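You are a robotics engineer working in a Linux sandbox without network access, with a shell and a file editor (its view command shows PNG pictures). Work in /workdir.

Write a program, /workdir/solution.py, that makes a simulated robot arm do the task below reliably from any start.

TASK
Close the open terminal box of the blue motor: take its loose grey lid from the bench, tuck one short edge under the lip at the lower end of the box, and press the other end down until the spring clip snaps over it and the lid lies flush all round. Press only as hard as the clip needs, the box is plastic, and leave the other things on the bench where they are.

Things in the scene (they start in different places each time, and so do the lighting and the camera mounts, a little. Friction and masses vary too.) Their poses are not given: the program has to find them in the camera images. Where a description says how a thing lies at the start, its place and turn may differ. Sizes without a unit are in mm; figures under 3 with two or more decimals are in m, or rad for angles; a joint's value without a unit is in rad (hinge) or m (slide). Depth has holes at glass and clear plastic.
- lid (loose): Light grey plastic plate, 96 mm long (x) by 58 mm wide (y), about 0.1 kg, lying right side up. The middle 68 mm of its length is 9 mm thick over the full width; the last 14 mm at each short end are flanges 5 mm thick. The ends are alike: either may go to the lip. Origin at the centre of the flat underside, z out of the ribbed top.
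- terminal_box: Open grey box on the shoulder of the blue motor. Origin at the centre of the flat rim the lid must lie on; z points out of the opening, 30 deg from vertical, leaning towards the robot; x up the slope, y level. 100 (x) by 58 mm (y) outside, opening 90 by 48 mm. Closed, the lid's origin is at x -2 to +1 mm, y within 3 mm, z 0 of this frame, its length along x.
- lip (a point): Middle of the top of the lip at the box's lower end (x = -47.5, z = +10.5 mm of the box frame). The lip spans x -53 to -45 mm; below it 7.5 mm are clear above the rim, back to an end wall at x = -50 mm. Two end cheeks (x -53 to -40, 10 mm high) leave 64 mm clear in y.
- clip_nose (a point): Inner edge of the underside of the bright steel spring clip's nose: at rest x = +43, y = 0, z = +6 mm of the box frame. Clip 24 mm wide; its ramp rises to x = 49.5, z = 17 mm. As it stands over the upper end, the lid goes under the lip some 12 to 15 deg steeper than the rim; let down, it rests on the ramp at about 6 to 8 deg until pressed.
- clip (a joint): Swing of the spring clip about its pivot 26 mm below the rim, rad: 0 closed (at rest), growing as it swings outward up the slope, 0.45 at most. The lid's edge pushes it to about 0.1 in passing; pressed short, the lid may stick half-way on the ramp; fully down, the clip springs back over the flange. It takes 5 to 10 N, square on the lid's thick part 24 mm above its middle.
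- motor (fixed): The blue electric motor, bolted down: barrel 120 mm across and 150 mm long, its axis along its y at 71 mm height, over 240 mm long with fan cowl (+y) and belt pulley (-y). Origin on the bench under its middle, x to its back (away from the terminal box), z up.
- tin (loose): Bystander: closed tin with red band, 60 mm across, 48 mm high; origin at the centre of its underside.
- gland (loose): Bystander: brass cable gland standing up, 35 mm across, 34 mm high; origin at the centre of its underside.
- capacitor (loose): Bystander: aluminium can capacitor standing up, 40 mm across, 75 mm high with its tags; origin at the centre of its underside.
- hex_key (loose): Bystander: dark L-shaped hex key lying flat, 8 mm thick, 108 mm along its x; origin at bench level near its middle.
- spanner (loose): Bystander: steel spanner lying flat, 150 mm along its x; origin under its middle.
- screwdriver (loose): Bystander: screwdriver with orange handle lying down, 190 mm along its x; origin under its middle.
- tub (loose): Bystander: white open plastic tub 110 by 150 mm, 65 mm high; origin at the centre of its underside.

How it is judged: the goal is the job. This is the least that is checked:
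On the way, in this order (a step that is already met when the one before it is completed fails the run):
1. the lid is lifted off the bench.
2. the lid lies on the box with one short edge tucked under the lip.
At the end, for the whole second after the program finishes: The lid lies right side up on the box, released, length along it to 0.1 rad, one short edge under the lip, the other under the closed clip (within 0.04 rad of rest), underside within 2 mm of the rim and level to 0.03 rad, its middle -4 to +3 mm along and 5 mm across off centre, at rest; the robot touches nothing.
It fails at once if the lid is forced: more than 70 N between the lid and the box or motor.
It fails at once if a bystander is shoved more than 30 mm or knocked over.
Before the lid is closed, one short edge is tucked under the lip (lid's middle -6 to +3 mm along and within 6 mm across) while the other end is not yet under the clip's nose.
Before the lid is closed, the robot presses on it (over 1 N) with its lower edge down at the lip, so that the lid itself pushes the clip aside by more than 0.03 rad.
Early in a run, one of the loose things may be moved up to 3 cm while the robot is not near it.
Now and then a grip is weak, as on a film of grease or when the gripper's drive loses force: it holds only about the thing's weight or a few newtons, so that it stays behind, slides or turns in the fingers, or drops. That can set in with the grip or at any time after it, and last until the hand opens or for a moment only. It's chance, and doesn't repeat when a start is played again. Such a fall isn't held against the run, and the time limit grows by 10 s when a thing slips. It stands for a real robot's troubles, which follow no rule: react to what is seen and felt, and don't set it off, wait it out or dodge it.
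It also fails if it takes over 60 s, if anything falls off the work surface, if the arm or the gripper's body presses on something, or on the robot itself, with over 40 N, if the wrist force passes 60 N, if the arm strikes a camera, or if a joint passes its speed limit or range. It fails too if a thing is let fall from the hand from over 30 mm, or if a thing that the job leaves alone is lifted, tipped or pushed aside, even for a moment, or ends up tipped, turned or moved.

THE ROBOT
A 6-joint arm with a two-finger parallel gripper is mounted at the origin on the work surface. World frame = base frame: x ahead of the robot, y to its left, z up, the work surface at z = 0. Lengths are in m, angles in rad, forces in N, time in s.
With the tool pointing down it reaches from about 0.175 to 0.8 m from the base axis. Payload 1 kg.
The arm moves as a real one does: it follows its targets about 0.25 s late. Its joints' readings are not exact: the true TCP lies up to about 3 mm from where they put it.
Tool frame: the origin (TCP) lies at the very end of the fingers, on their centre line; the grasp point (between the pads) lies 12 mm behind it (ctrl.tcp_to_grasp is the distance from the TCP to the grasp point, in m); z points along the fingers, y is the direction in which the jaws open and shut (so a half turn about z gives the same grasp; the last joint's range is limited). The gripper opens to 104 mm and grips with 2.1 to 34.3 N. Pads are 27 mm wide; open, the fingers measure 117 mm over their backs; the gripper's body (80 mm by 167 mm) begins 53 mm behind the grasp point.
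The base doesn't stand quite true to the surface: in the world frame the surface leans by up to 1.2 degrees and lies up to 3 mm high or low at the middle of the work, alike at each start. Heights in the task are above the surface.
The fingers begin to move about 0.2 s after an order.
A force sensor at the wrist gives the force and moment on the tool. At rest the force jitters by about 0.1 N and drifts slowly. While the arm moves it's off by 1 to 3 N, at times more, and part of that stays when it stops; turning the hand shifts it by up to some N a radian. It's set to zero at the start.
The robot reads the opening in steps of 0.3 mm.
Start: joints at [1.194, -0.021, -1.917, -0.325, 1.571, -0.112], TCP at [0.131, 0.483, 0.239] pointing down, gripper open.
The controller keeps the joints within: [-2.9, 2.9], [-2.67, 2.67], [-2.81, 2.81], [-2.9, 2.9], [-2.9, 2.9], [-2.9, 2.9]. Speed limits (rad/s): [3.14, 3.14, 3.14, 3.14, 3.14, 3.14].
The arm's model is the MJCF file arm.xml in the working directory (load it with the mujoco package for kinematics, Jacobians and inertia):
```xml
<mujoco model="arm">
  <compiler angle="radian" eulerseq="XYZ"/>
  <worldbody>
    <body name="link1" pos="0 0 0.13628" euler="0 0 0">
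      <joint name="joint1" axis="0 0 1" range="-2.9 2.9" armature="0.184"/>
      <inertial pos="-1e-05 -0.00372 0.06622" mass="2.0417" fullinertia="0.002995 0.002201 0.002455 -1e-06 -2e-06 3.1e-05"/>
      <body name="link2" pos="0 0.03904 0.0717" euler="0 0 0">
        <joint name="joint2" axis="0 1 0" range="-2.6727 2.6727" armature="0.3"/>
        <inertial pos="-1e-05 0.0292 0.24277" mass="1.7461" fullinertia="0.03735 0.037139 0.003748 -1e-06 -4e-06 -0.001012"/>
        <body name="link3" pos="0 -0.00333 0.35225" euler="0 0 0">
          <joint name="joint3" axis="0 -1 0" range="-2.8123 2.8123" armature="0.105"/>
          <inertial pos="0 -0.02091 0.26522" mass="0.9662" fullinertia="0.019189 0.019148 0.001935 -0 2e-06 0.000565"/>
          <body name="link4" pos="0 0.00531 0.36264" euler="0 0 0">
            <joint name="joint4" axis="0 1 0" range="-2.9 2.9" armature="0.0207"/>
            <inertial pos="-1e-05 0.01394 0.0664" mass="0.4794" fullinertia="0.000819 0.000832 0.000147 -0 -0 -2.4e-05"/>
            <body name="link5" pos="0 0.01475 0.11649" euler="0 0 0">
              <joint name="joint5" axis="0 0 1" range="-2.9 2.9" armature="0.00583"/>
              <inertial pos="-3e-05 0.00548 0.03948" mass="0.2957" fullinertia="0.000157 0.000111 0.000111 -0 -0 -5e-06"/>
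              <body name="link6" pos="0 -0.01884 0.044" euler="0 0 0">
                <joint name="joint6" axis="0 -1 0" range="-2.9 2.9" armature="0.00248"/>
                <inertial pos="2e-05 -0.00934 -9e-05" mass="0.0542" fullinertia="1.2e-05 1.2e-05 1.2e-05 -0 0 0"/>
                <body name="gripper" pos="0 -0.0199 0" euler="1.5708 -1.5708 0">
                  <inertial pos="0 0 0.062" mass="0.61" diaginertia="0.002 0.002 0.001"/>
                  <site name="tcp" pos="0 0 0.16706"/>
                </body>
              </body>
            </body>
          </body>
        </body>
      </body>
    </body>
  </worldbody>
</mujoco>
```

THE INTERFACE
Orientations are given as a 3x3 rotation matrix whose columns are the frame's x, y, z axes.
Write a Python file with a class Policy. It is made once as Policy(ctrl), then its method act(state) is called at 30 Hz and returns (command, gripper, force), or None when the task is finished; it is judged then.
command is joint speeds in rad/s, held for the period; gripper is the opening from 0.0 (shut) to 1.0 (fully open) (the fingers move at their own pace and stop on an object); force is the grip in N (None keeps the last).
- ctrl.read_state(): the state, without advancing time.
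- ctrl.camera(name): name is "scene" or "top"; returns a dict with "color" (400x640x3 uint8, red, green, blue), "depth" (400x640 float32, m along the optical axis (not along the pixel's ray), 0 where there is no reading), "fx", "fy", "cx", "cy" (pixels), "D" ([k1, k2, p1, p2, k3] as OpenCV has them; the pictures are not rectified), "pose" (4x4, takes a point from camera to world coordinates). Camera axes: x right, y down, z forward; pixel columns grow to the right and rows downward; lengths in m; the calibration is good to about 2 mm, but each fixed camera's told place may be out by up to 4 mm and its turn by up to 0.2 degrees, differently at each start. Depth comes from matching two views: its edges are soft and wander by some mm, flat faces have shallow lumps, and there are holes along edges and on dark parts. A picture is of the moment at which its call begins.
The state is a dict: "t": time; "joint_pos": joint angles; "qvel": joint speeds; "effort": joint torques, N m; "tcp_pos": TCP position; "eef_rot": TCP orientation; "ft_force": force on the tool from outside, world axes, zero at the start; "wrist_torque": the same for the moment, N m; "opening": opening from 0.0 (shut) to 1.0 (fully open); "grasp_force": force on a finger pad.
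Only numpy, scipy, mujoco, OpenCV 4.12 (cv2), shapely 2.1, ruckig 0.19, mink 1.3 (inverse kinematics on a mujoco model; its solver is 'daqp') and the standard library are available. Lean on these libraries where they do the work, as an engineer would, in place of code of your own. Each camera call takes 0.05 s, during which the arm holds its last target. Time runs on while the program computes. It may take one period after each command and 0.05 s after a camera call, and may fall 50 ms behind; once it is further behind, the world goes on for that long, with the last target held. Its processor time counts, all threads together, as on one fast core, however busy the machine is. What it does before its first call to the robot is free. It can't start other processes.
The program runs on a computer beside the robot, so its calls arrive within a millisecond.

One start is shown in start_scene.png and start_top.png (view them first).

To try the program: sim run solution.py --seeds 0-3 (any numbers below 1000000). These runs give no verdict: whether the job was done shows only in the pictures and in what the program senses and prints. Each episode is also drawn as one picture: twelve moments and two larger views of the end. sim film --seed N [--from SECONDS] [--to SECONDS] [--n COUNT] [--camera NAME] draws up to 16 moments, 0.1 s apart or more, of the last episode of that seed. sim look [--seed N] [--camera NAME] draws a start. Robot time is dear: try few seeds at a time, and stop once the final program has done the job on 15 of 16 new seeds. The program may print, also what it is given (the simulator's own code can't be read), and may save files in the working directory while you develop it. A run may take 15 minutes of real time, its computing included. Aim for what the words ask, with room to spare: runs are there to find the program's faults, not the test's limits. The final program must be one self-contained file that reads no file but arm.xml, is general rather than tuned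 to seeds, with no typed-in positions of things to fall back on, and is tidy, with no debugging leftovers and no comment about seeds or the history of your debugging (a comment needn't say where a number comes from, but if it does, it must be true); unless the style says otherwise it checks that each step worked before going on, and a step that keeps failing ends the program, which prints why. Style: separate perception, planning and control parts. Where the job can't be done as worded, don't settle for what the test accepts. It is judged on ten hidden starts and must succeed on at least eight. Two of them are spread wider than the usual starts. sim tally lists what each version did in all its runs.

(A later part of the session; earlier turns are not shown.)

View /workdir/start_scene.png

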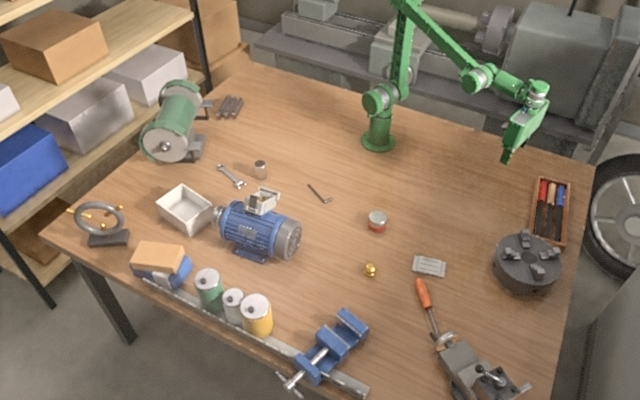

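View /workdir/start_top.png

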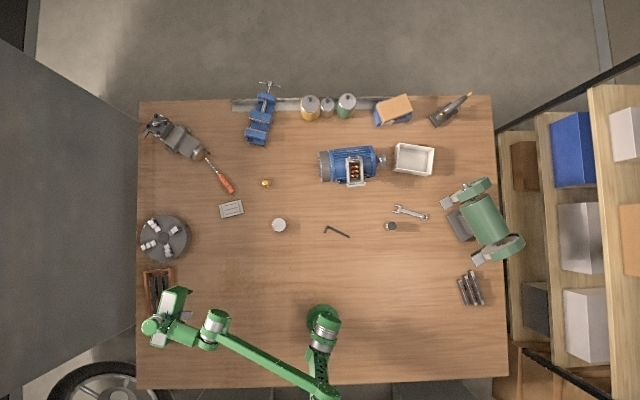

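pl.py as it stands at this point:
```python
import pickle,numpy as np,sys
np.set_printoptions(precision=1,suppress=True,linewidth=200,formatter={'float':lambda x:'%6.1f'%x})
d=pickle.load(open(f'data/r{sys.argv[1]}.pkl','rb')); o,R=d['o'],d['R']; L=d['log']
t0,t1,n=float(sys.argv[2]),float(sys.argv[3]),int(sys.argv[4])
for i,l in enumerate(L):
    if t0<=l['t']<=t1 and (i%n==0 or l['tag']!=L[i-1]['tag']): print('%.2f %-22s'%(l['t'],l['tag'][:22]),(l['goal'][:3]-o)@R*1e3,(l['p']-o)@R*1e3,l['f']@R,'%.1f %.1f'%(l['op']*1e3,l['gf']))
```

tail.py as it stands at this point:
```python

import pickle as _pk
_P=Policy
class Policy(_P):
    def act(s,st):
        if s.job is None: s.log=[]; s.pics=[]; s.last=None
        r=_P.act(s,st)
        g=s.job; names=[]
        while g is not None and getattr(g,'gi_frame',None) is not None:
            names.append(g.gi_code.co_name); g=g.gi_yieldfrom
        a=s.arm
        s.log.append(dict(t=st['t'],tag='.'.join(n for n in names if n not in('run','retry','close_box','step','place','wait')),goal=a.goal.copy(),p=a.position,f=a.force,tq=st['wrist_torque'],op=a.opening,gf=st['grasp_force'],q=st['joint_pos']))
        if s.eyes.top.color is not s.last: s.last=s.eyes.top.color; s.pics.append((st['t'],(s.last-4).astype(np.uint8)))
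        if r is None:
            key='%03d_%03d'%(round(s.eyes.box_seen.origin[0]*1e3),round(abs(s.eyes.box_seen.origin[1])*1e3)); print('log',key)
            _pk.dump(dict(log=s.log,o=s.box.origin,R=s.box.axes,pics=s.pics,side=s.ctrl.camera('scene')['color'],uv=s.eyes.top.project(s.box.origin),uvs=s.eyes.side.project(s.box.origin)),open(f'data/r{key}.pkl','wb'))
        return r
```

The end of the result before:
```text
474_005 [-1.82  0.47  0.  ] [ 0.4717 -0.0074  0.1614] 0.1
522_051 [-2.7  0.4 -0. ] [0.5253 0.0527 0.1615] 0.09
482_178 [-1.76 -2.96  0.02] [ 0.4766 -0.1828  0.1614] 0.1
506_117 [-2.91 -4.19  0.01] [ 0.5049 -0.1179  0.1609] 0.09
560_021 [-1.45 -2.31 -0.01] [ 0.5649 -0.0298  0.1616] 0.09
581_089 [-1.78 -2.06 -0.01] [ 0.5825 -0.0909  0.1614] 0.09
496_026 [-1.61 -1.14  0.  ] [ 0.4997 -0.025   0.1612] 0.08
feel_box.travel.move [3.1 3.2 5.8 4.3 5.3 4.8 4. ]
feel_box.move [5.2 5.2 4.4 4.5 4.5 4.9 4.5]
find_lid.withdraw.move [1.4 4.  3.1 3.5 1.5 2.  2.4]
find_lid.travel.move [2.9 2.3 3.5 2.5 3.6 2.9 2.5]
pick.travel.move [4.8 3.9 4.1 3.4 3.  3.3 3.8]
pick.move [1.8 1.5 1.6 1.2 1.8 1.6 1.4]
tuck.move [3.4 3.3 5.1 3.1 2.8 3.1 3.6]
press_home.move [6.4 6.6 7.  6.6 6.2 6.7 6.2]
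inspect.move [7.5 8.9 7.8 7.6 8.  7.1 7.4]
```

```bash
cd /workdir; python - <<'E'
s=open('tail.py').read()
s=s.replace("        if r is None:\n","""        if a.holding and s.t0 is None: s.t0=st['t']
        if FAULT and r is not None and s.t0 is not None:
            kind,t,dur=FAULT; e=st['t']-s.t0-t
            if kind=='gap' and 0<=e<dur: r=(r[0],.064/MAX_OPENING,r[2])
            if kind=='nudge' and 0<=e<dur: r=(r[0],.0586/MAX_OPENING,r[2])
            if kind=='weak' and e>=0 and not s.over:
                r=(r[0],r[1],2.1); s.over=not a.holding
        if r is None:
""").replace("s.last=None\n","s.last=None; s.t0=None; s.over=False\n",1)
open('tail.py','w').write(s)
E
cat > go.sh <<'E'
#!/bin/bash
# go.sh seeds [fault]
f=dev_$RANDOM.py; (cat solution.py; echo "FAULT=${2:-None}"; cat tail.py) > $f; echo "== fault ${2:-None}"; sim run $f --seeds $1 | grep -v '^  printed' | sed 's/(forces smoothed.*limit)//'; rm $f
E
chmod +x go.sh; ./go.sh 2-3; ./go.sh 1-1 "('gap',1.0,.3)"; ./go.sh 5-5 "('gap',2.0,.3)"; ./go.sh 6-6 "('gap',3.0,.3)";  ./go.sh 7-7 "('weak',0,0)"
```

```text
== fault None
seed 2: ran (47.08 s, 0.19 s of it while the program computed)
  peaks : {'wrist_N': 14.39, 'joint_speed': 0.68}
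     12.0 s  box felt [-5.1 -5.7 -1.9] mm from where it was seen
     18.8 s  lid gripped, bench at -0.6 mm, shift 0.0 tilt 0.00
     27.2 s  rim met -0.2 mm, end wall -0.7 mm from plan
     35.2 s  pressed from 16.8 to 8.9 mm above the rim with up to 5.7 N
     36.8 s  lid seen -1.7 mm along and -3.3 mm across the box, turned +0.01 rad
     40.1 s  failed: the lid did not lie square on the box
     41.8 s  lid seen -2.1 mm along and -3.0 mm across the box, turned +0.03 rad
     45.1 s  failed: the lid did not lie square on the box
     45.7 s  giving up: 2 tries failed, the last because the lid did not lie square on the box
    log 482_178
seed 3: ran (47.21 s, 0.16 s of it while the program computed)
  peaks : {'wrist_N': 14.95, 'joint_speed': 0.67}
     11.5 s  box felt [-1.2 -0.8 -0.7] mm from where it was seen
     18.6 s  lid gripped, bench at -0.1 mm, shift 0.0 tilt 0.00
     27.3 s  rim met -0.7 mm, end wall -3.8 mm from plan
     35.4 s  pressed from 17.5 to 9.0 mm above the rim with up to 5.2 N
     36.9 s  lid seen -3.0 mm along and -4.2 mm across the box, turned +0.01 rad
     40.2 s  failed: the lid did not lie square on the box
     41.9 s  lid seen -3.6 mm along and -3.8 mm across the box, turned -0.02 rad
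     45.2 s  failed: the lid did not lie square on the box
     45.9 s  giving up: 2 tries failed, the last because the lid did not lie square on the box
    log 506_117
seed 2 drawn, picture: /workdir/pics/film_22_2.png
seed 3 drawn, picture: /workdir/pics/film_22_3.png
2 run
== fault ('gap',1.0,.3)
seed 1: ran (46.13 s, 0.17 s of it while the program computed)
  peaks : {'wrist_N': 22.89, 'joint_speed': 0.6}
     11.3 s  box felt [ 0.5 -9.5 -3.3] mm from where it was seen
     18.5 s  lid gripped, bench at -0.7 mm, shift 0.0 tilt 0.00
     20.1 s  failed: the lid slipped out of the fingers
     26.5 s  lid gripped, bench at -0.5 mm, shift 0.0 tilt 0.00
     35.0 s  rim met -0.8 mm, end wall -2.0 mm from plan
     43.2 s  pressed from 16.9 to 8.9 mm above the rim with up to 5.2 N
     44.8 s  lid seen -1.7 mm along and -2.1 mm across the box, turned +0.00 rad
     44.8 s  the box is closed
    log 560_021
seed 1 drawn, picture: /workdir/pics/film_23_1.png
1 run
== fault ('gap',2.0,.3)
seed 5: stopped at 60.00 s: out of time (60.0 s, 0.24 s of it while the program computed)
  peaks : {'wrist_N': 14.53, 'joint_speed': 0.67}
     11.0 s  box felt [ 2.7 -2.   0.8] mm from where it was seen
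     18.1 s  lid gripped, bench at 0.2 mm, shift 0.0 tilt 0.00
     20.8 s  failed: the lid slipped out of the fingers
     26.9 s  lid gripped, bench at -0.3 mm, shift 0.0 tilt 0.00
     34.1 s  rim met -2.5 mm, end wall +4.5 mm from plan
     35.7 s  failed: the lid stopped short of the lip
     46.9 s  lid gripped, bench at -0.5 mm, shift 0.0 tilt 0.00
     54.1 s  rim met -2.5 mm, end wall +4.0 mm from plan
     55.8 s  failed: the lid stopped short of the lip
seed 5 drawn, picture: /workdir/pics/film_24_5.png
1 run
== fault ('gap',3.0,.3)
seed 6: ran (32.68 s, 0.27 s of it while the program computed)
  peaks : {'wrist_N': 15.38, 'joint_speed': 0.69}
     11.4 s  box felt [ 0.8  1.5 -4.9] mm from where it was seen
     18.2 s  lid gripped, bench at -0.1 mm, shift 0.0 tilt 0.00
     21.8 s  failed: the lid slipped out of the fingers
     29.8 s  pressed from 14.5 to 8.9 mm above the rim with up to 5.2 N
     31.3 s  lid seen -1.2 mm along and -0.5 mm across the box, turned -0.00 rad
     31.3 s  the box is closed
    log 496_026
seed 6 drawn, picture: /workdir/pics/film_25_6.png
1 run
== fault ('weak',0,0)
seed 7: ran (8.37 s, 0.06 s of it while the program computed)
  peaks : {'wrist_N': 36.45, 'joint_speed': 0.41}
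      6.1 s  failed: the hand bumped into something
      6.4 s  failed: the hand bumped into something
      7.0 s  giving up: 2 tries failed, the last because the hand bumped into something
    log 624_111
seed 7 drawn, picture: /workdir/pics/film_26_7.png
1 run
```

```bash
cd /workdir; python pl.py 624_111 1.5 7 3; sim film --seed 5 --from 19.8 --to 21.3 --n 16; python pl.py 560_021 9.7 11.3 2
```

View /workdir/pics/film_24_5.png

```text
1.56 feel_box.travel.move   [-188.0  155.3  192.6] [-264.0  250.9  240.5] [   1.5   -4.3    0.6] 20.0 0.0
1.66 feel_box.travel.move   [-157.7  121.5  174.6] [-233.8  217.3  223.0] [  -1.4   -3.4    3.0] 20.0 0.0
1.76 feel_box.travel.move   [-127.5   87.7  156.6] [-203.4  182.9  205.3] [   3.3   -5.3    0.9] 20.0 0.0
1.86 feel_box.travel.move   [ -98.3   55.1  139.3] [-175.0  148.2  186.6] [  -1.3   -5.4    1.5] 20.0 0.0
1.96 feel_box.travel.move   [ -74.9   28.9  125.4] [-145.1  114.2  169.5] [   0.6   -0.2   -2.3] 20.0 0.0
2.06 feel_box.travel.move   [ -59.1   11.3  116.0] [-116.6   81.3  153.2] [   1.2   -2.1   -1.4] 20.0 0.0
2.16 feel_box.travel.move   [ -50.3    2.3  109.3] [ -92.1   51.9  138.8] [  -0.3   -3.7   -1.2] 20.0 0.0
2.26 feel_box.travel.move   [ -46.8    0.8   97.0] [ -73.4   28.6  127.3] [  -2.2   -3.0    1.2] 20.0 0.0
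2.36 feel_box.travel.move   [ -48.0    0.8   76.9] [ -60.3   13.0  117.5] [  -0.5   -2.4    0.6] 20.0 0.0
2.46 feel_box.travel.move   [ -50.8    0.9   53.9] [ -52.4    4.4  105.8] [   0.1   -2.5    2.2] 20.0 0.0
2.56 feel_box.travel.move   [ -51.3    0.9   35.0] [ -49.2    0.2   89.6] [  -1.0   -3.2    2.4] 20.0 0.0
2.66 feel_box.travel.move   [ -49.4    0.5   25.6] [ -49.1   -1.8   70.3] [  -1.2   -3.4    1.9] 20.0 0.0
2.76 feel_box.travel.move   [ -49.0    0.0   24.5] [ -49.4   -2.8   52.1] [   0.1   -3.3   -0.2] 20.0 0.0
2.79 feel_box.settle        [ -49.0    0.0   24.5] [ -49.4   -3.0   47.1] [  -0.6   -2.5    0.6] 20.0 0.0
2.86 feel_box.settle        [ -49.0    0.0   24.5] [ -49.2   -3.4   39.2] [  -0.8   -2.7    0.4] 20.0 0.0
2.96 feel_box.settle        [ -49.0    0.0   24.5] [ -48.7   -3.7   32.3] [  -0.9   -3.2    0.5] 20.0 0.0
3.06 feel_box.settle        [ -49.0    0.0   24.5] [ -48.2   -3.8   28.8] [  -0.6   -3.1    0.8] 20.0 0.0
3.16 feel_box.settle        [ -49.0    0.0   24.5] [ -47.9   -3.3   27.0] [  -1.1   -3.1    0.8] 20.0 0.0
3.26 feel_box.settle        [ -49.0    0.0   24.5] [ -47.9   -2.6   26.2] [  -0.8   -3.4    0.8] 20.0 0.0
3.36 feel_box.settle        [ -49.0    0.0   24.5] [ -47.9   -2.2   25.8] [  -0.8   -2.9    1.2] 20.0 0.0
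3.46 feel_box.settle        [ -49.0    0.0   24.5] [ -47.9   -1.9   25.5] [  -0.9   -2.8    1.0] 20.0 0.0
3.56 feel_box.settle        [ -49.0    0.0   24.5] [ -47.9   -1.7   25.4] [  -1.1   -2.5    0.9] 20.0 0.0
3.59 feel_box.touch         [ -49.0    0.0   24.2] [ -47.9   -1.7   25.4] [  -0.7   -3.0    0.9] 20.0 0.0
3.66 feel_box.touch         [ -49.0    0.0   23.5] [ -47.9   -1.6   25.4] [  -0.8   -2.9    1.0] 20.0 0.0
3.76 feel_box.touch         [ -49.0    0.0   22.5] [ -48.0   -1.1   25.1] [  -1.1   -3.1    1.3] 20.0 0.0
3.86 feel_box.touch         [ -49.0    0.0   21.5] [ -48.4   -0.5   24.2] [  -1.0   -3.3    1.2] 20.0 0.0
3.96 feel_box.touch         [ -49.0    0.0   20.5] [ -48.8   -0.2   23.1] [  -0.8   -3.5    1.1] 20.0 0.0
4.06 feel_box.touch         [ -49.0    0.0   19.5] [ -49.1   -0.1   22.0] [  -0.7   -2.5    0.6] 20.0 0.0
4.16 feel_box.touch         [ -49.0    0.0   18.5] [ -49.1    0.0   21.0] [  -1.0   -3.4    1.4] 20.0 0.0
4.26 feel_box.touch         [ -49.0    0.0   17.5] [ -49.1    0.0   20.1] [  -1.0   -2.9    1.0] 20.0 0.0
4.36 feel_box.touch         [ -49.0    0.0   16.5] [ -49.0    0.0   19.1] [  -0.8   -2.9    1.2] 20.0 0.0
4.46 feel_box.touch         [ -49.0    0.0   15.5] [ -49.0    0.1   18.1] [  -0.7   -2.8    0.7] 20.0 0.0
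4.56 feel_box.touch         [ -49.0    0.0   14.5] [ -49.0    0.1   17.1] [  -0.9   -2.9    1.3] 20.0 0.0
4.66 feel_box.touch         [ -49.0    0.0   13.5] [ -49.0    0.1   16.1] [  -1.1   -3.0    0.8] 20.0 0.0
4.76 feel_box.touch         [ -49.0    0.0   12.5] [ -49.0    0.1   15.1] [  -1.0   -3.0    1.2] 20.0 0.0
4.86 feel_box.touch         [ -49.0    0.0   11.5] [ -49.0    0.1   14.1] [  -1.0   -2.8    1.1] 20.0 0.0
4.96 feel_box.touch         [ -49.0    0.0   10.5] [ -49.0    0.1   13.1] [  -0.6   -2.9    1.5] 20.0 0.0
5.06 feel_box.touch         [ -49.0    0.0    9.5] [ -49.0    0.1   12.1] [  -1.0   -3.0    1.2] 20.0 0.0
5.16 feel_box.touch         [ -49.0    0.0    8.5] [ -49.0    0.1   11.1] [  -0.8   -3.0    0.9] 20.0 0.0
5.26 feel_box.touch         [ -49.0    0.0    7.5] [ -49.0    0.1   10.1] [  -0.5   -2.9    1.3] 20.0 0.0
5.36 feel_box.touch         [ -49.0    0.0    6.5] [ -49.0    0.1    9.1] [  -1.0   -3.1    0.9] 20.0 0.0
5.46 feel_box.touch         [ -49.0    0.0    5.5] [ -49.0    0.1    8.1] [  -0.5   -2.7    1.0] 20.0 0.0
5.56 feel_box.touch         [ -49.0    0.0    4.5] [ -49.0    0.1    7.1] [  -1.1   -2.8    1.0] 20.0 0.0
5.66 feel_box.touch         [ -49.0    0.0    9.8] [ -48.9    0.1    6.3] [  -3.1   -2.9    4.3] 20.0 1.9
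5.76 feel_box.touch         [ -49.0    0.0    7.3] [ -48.8    0.1    6.2] [  -7.0   -3.2   11.9] 20.0 5.5
5.79 feel_box.move          [ -48.9   -0.0    7.3] [ -48.8    0.1    6.3] [  -5.6   -3.2    8.9] 20.0 3.8
5.86 feel_box.move          [ -47.3   -0.0    7.5] [ -48.9    0.1    6.4] [  -1.8   -2.8    2.9] 20.0 0.7
5.96 feel_box.move          [ -37.7   -0.1    8.8] [ -49.0    0.1    6.4] [  -0.8   -2.9    1.7] 20.0 0.2
6.06 feel_box.move          [ -25.4   -0.2   10.4] [ -48.8    0.1    6.2] [  -9.1   -3.0    9.9] 20.0 4.4
6.12 feel_box.withdraw.move [ -50.8    0.0    8.3] [ -48.5    0.1    6.0] [ -23.2   -3.8   26.7] 20.0 12.7
6.16 feel_box.withdraw.move [ -50.8    0.0    8.7] [ -48.4    0.1    5.9] [ -30.0   -4.4   35.2] 20.0 16.7
6.26 feel_box.withdraw.move [ -50.8    0.0   15.3] [ -42.3   -0.1    8.5] [  -0.0   -4.0    2.0] 20.0 0.0
6.36 feel_box.withdraw.move [ -42.8    0.6    7.0] [ -44.8    0.5    9.2] [  -0.9   -2.9    1.4] 20.0 0.0
6.39 withdraw.move          [ -42.8    0.6    7.0] [ -46.0    0.4   10.1] [  -0.6   -2.8    0.5] 20.0 0.0
6.46 withdraw.move          [ -42.8    0.6    8.5] [ -46.6    0.6   13.2] [  -1.0   -2.8    1.7] 20.0 0.0
6.56 withdraw.move          [ -42.8    0.6   18.6] [ -46.1    0.7   12.3] [  -0.7   -2.4    1.2] 20.0 0.0
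6.66 withdraw.move          [ -42.8    0.6   37.6] [ -44.8    0.6   11.8] [   0.2   -2.6    1.0] 20.0 0.0
6.76 withdraw.move          [ -42.8    0.6   56.9] [ -43.5    0.4   17.0] [  -0.3   -3.7    0.3] 20.0 0.0
6.86 withdraw.move          [ -42.8    0.6   68.0] [ -42.2    0.6   29.6] [   0.2   -3.1    0.8] 20.0 0.0
6.96 withdraw.move          [ -42.8    0.6   70.0] [ -41.3    0.7   44.8] [  -1.5   -3.7    2.4] 20.0 0.0
picture: /workdir/pics/part_1_5.png
9.71 feel_box.settle        [ -15.5    9.3   -5.0] [ -15.6    9.4   -3.7] [  -4.9    0.8    1.2] 92.0 0.0
9.78 feel_box.settle        [ -15.5    9.3   -5.0] [ -15.6    9.4   -4.3] [  -5.1    0.8    1.4] 92.0 0.0
9.84 feel_box.pinch         [ -15.5    9.3   -5.0] [ -15.5    9.4   -4.6] [  -5.0    0.7    1.4] 92.0 0.0
9.91 feel_box.pinch         [ -15.5    9.3   -5.0] [ -15.5    9.4   -4.8] [  -5.2    0.6    1.2] 92.0 0.0
9.97 feel_box.pinch         [ -15.5    9.3   -5.0] [ -15.5    9.4   -4.9] [  -5.2    0.9    1.1] 92.0 0.0
10.04 feel_box.pinch         [ -15.5    9.4   -5.0] [ -15.5    9.4   -5.0] [  -5.1    0.4    1.1] 92.0 0.0
10.11 feel_box.pinch         [ -15.5    9.4   -5.0] [ -15.5    9.4   -5.0] [  -5.3    0.9    1.6] 89.6 0.0
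10.18 feel_box.pinch         [ -15.5    9.4   -5.0] [ -15.5    9.4   -5.1] [  -5.2    0.8    1.3] 85.8 0.0
10.24 feel_box.pinch         [ -15.5    9.4   -5.0] [ -15.5    9.4   -5.1] [  -5.0    0.7    1.3] 82.0 0.0
10.31 feel_box.pinch         [ -15.5    9.4   -5.0] [ -15.5    9.4   -5.1] [  -5.3    0.8    1.2] 78.0 0.0
10.38 feel_box.pinch         [ -15.5    9.0   -5.0] [ -15.8    7.9   -5.0] [  -3.1   -4.2   -2.5] 73.9 2.5
10.44 feel_box.pinch         [ -15.5    8.1   -5.0] [ -16.0    6.0   -4.8] [  -1.7   -8.1   -4.9] 70.1 4.4
10.51 feel_box.pinch         [ -15.5    6.8   -5.0] [ -16.1    4.0   -4.6] [  -0.4  -11.9   -9.0] 66.0 6.0
10.57 feel_box.pinch         [ -15.5    5.3   -5.0] [ -16.2    2.1   -4.5] [   0.1  -13.9  -11.6] 62.3 7.3
10.64 feel_box.pinch         [ -15.5    3.7   -5.0] [ -16.2    0.6   -4.5] [   1.6  -15.8  -14.2] 59.0 8.0
10.71 feel_box.pinch         [ -15.5    2.4   -5.0] [ -16.2    0.0   -4.5] [  -0.3  -11.2   -9.6] 58.2 8.0
10.78 feel_box.pinch         [ -15.5    1.5   -5.0] [ -16.2    0.0   -4.5] [  -2.6   -7.8   -5.6] 58.2 8.0
10.84 feel_box.pinch.fingers [ -15.5    1.2   -5.0] [ -16.1    0.0   -4.5] [  -4.5   -4.7   -1.5] 58.2 8.0
10.91 feel_box.pinch.fingers [ -15.5    1.2   -5.0] [ -16.1   -0.0   -4.5] [  -5.8   -2.2    1.7] 57.9 8.0
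10.97 feel_box.pinch.fingers [ -15.5    1.2   -5.0] [ -16.1   -0.0   -4.5] [  -6.8   -1.8    4.1] 57.9 8.0
11.04 feel_box.pinch.fingers [ -15.5    1.2   -5.0] [ -16.1   -0.0   -4.5] [  -7.9   -2.0    4.5] 57.9 8.0
11.11 feel_box.pinch.fingers [ -15.5    1.2   -5.0] [ -14.8    3.4   -5.1] [  -4.7    1.6    1.2] 67.9 0.0
11.18 feel_box.pinch.fingers [ -15.5    1.2   -5.0] [ -14.7    4.3   -5.5] [  -5.2    0.9    1.1] 75.5 0.0
11.24 feel_box.pinch.fingers [ -15.5    1.2   -5.0] [ -14.7    4.4   -5.6] [  -5.3    0.9    0.9] 77.4 0.0
```

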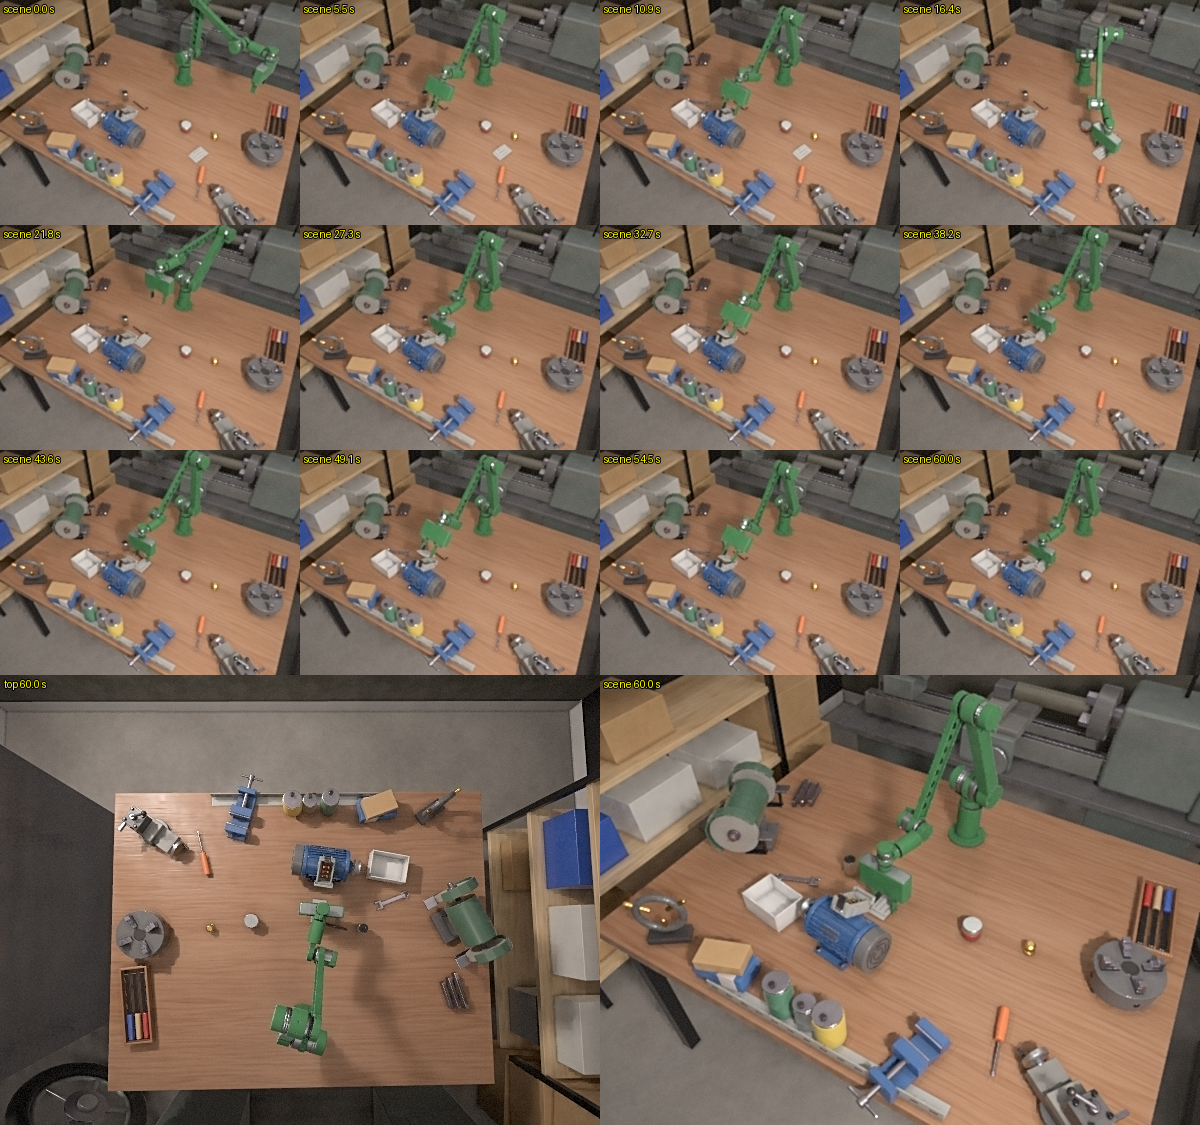

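```bash
cd /workdir; sim film --seed 5 --from 22.5 --to 22.6 --n 1 --camera top; python -c "
import cv2,glob
for f in glob.glob('pics/part*5.png'): print(f,cv2.imread(f).shape)"
```

View /workdir/pics/part_1_5.png

```text
picture: /workdir/pics/part_2_5.png
pics/part_1_5.png (900, 1200, 3)
pics/part_2_5.png (450, 1200, 3)
```

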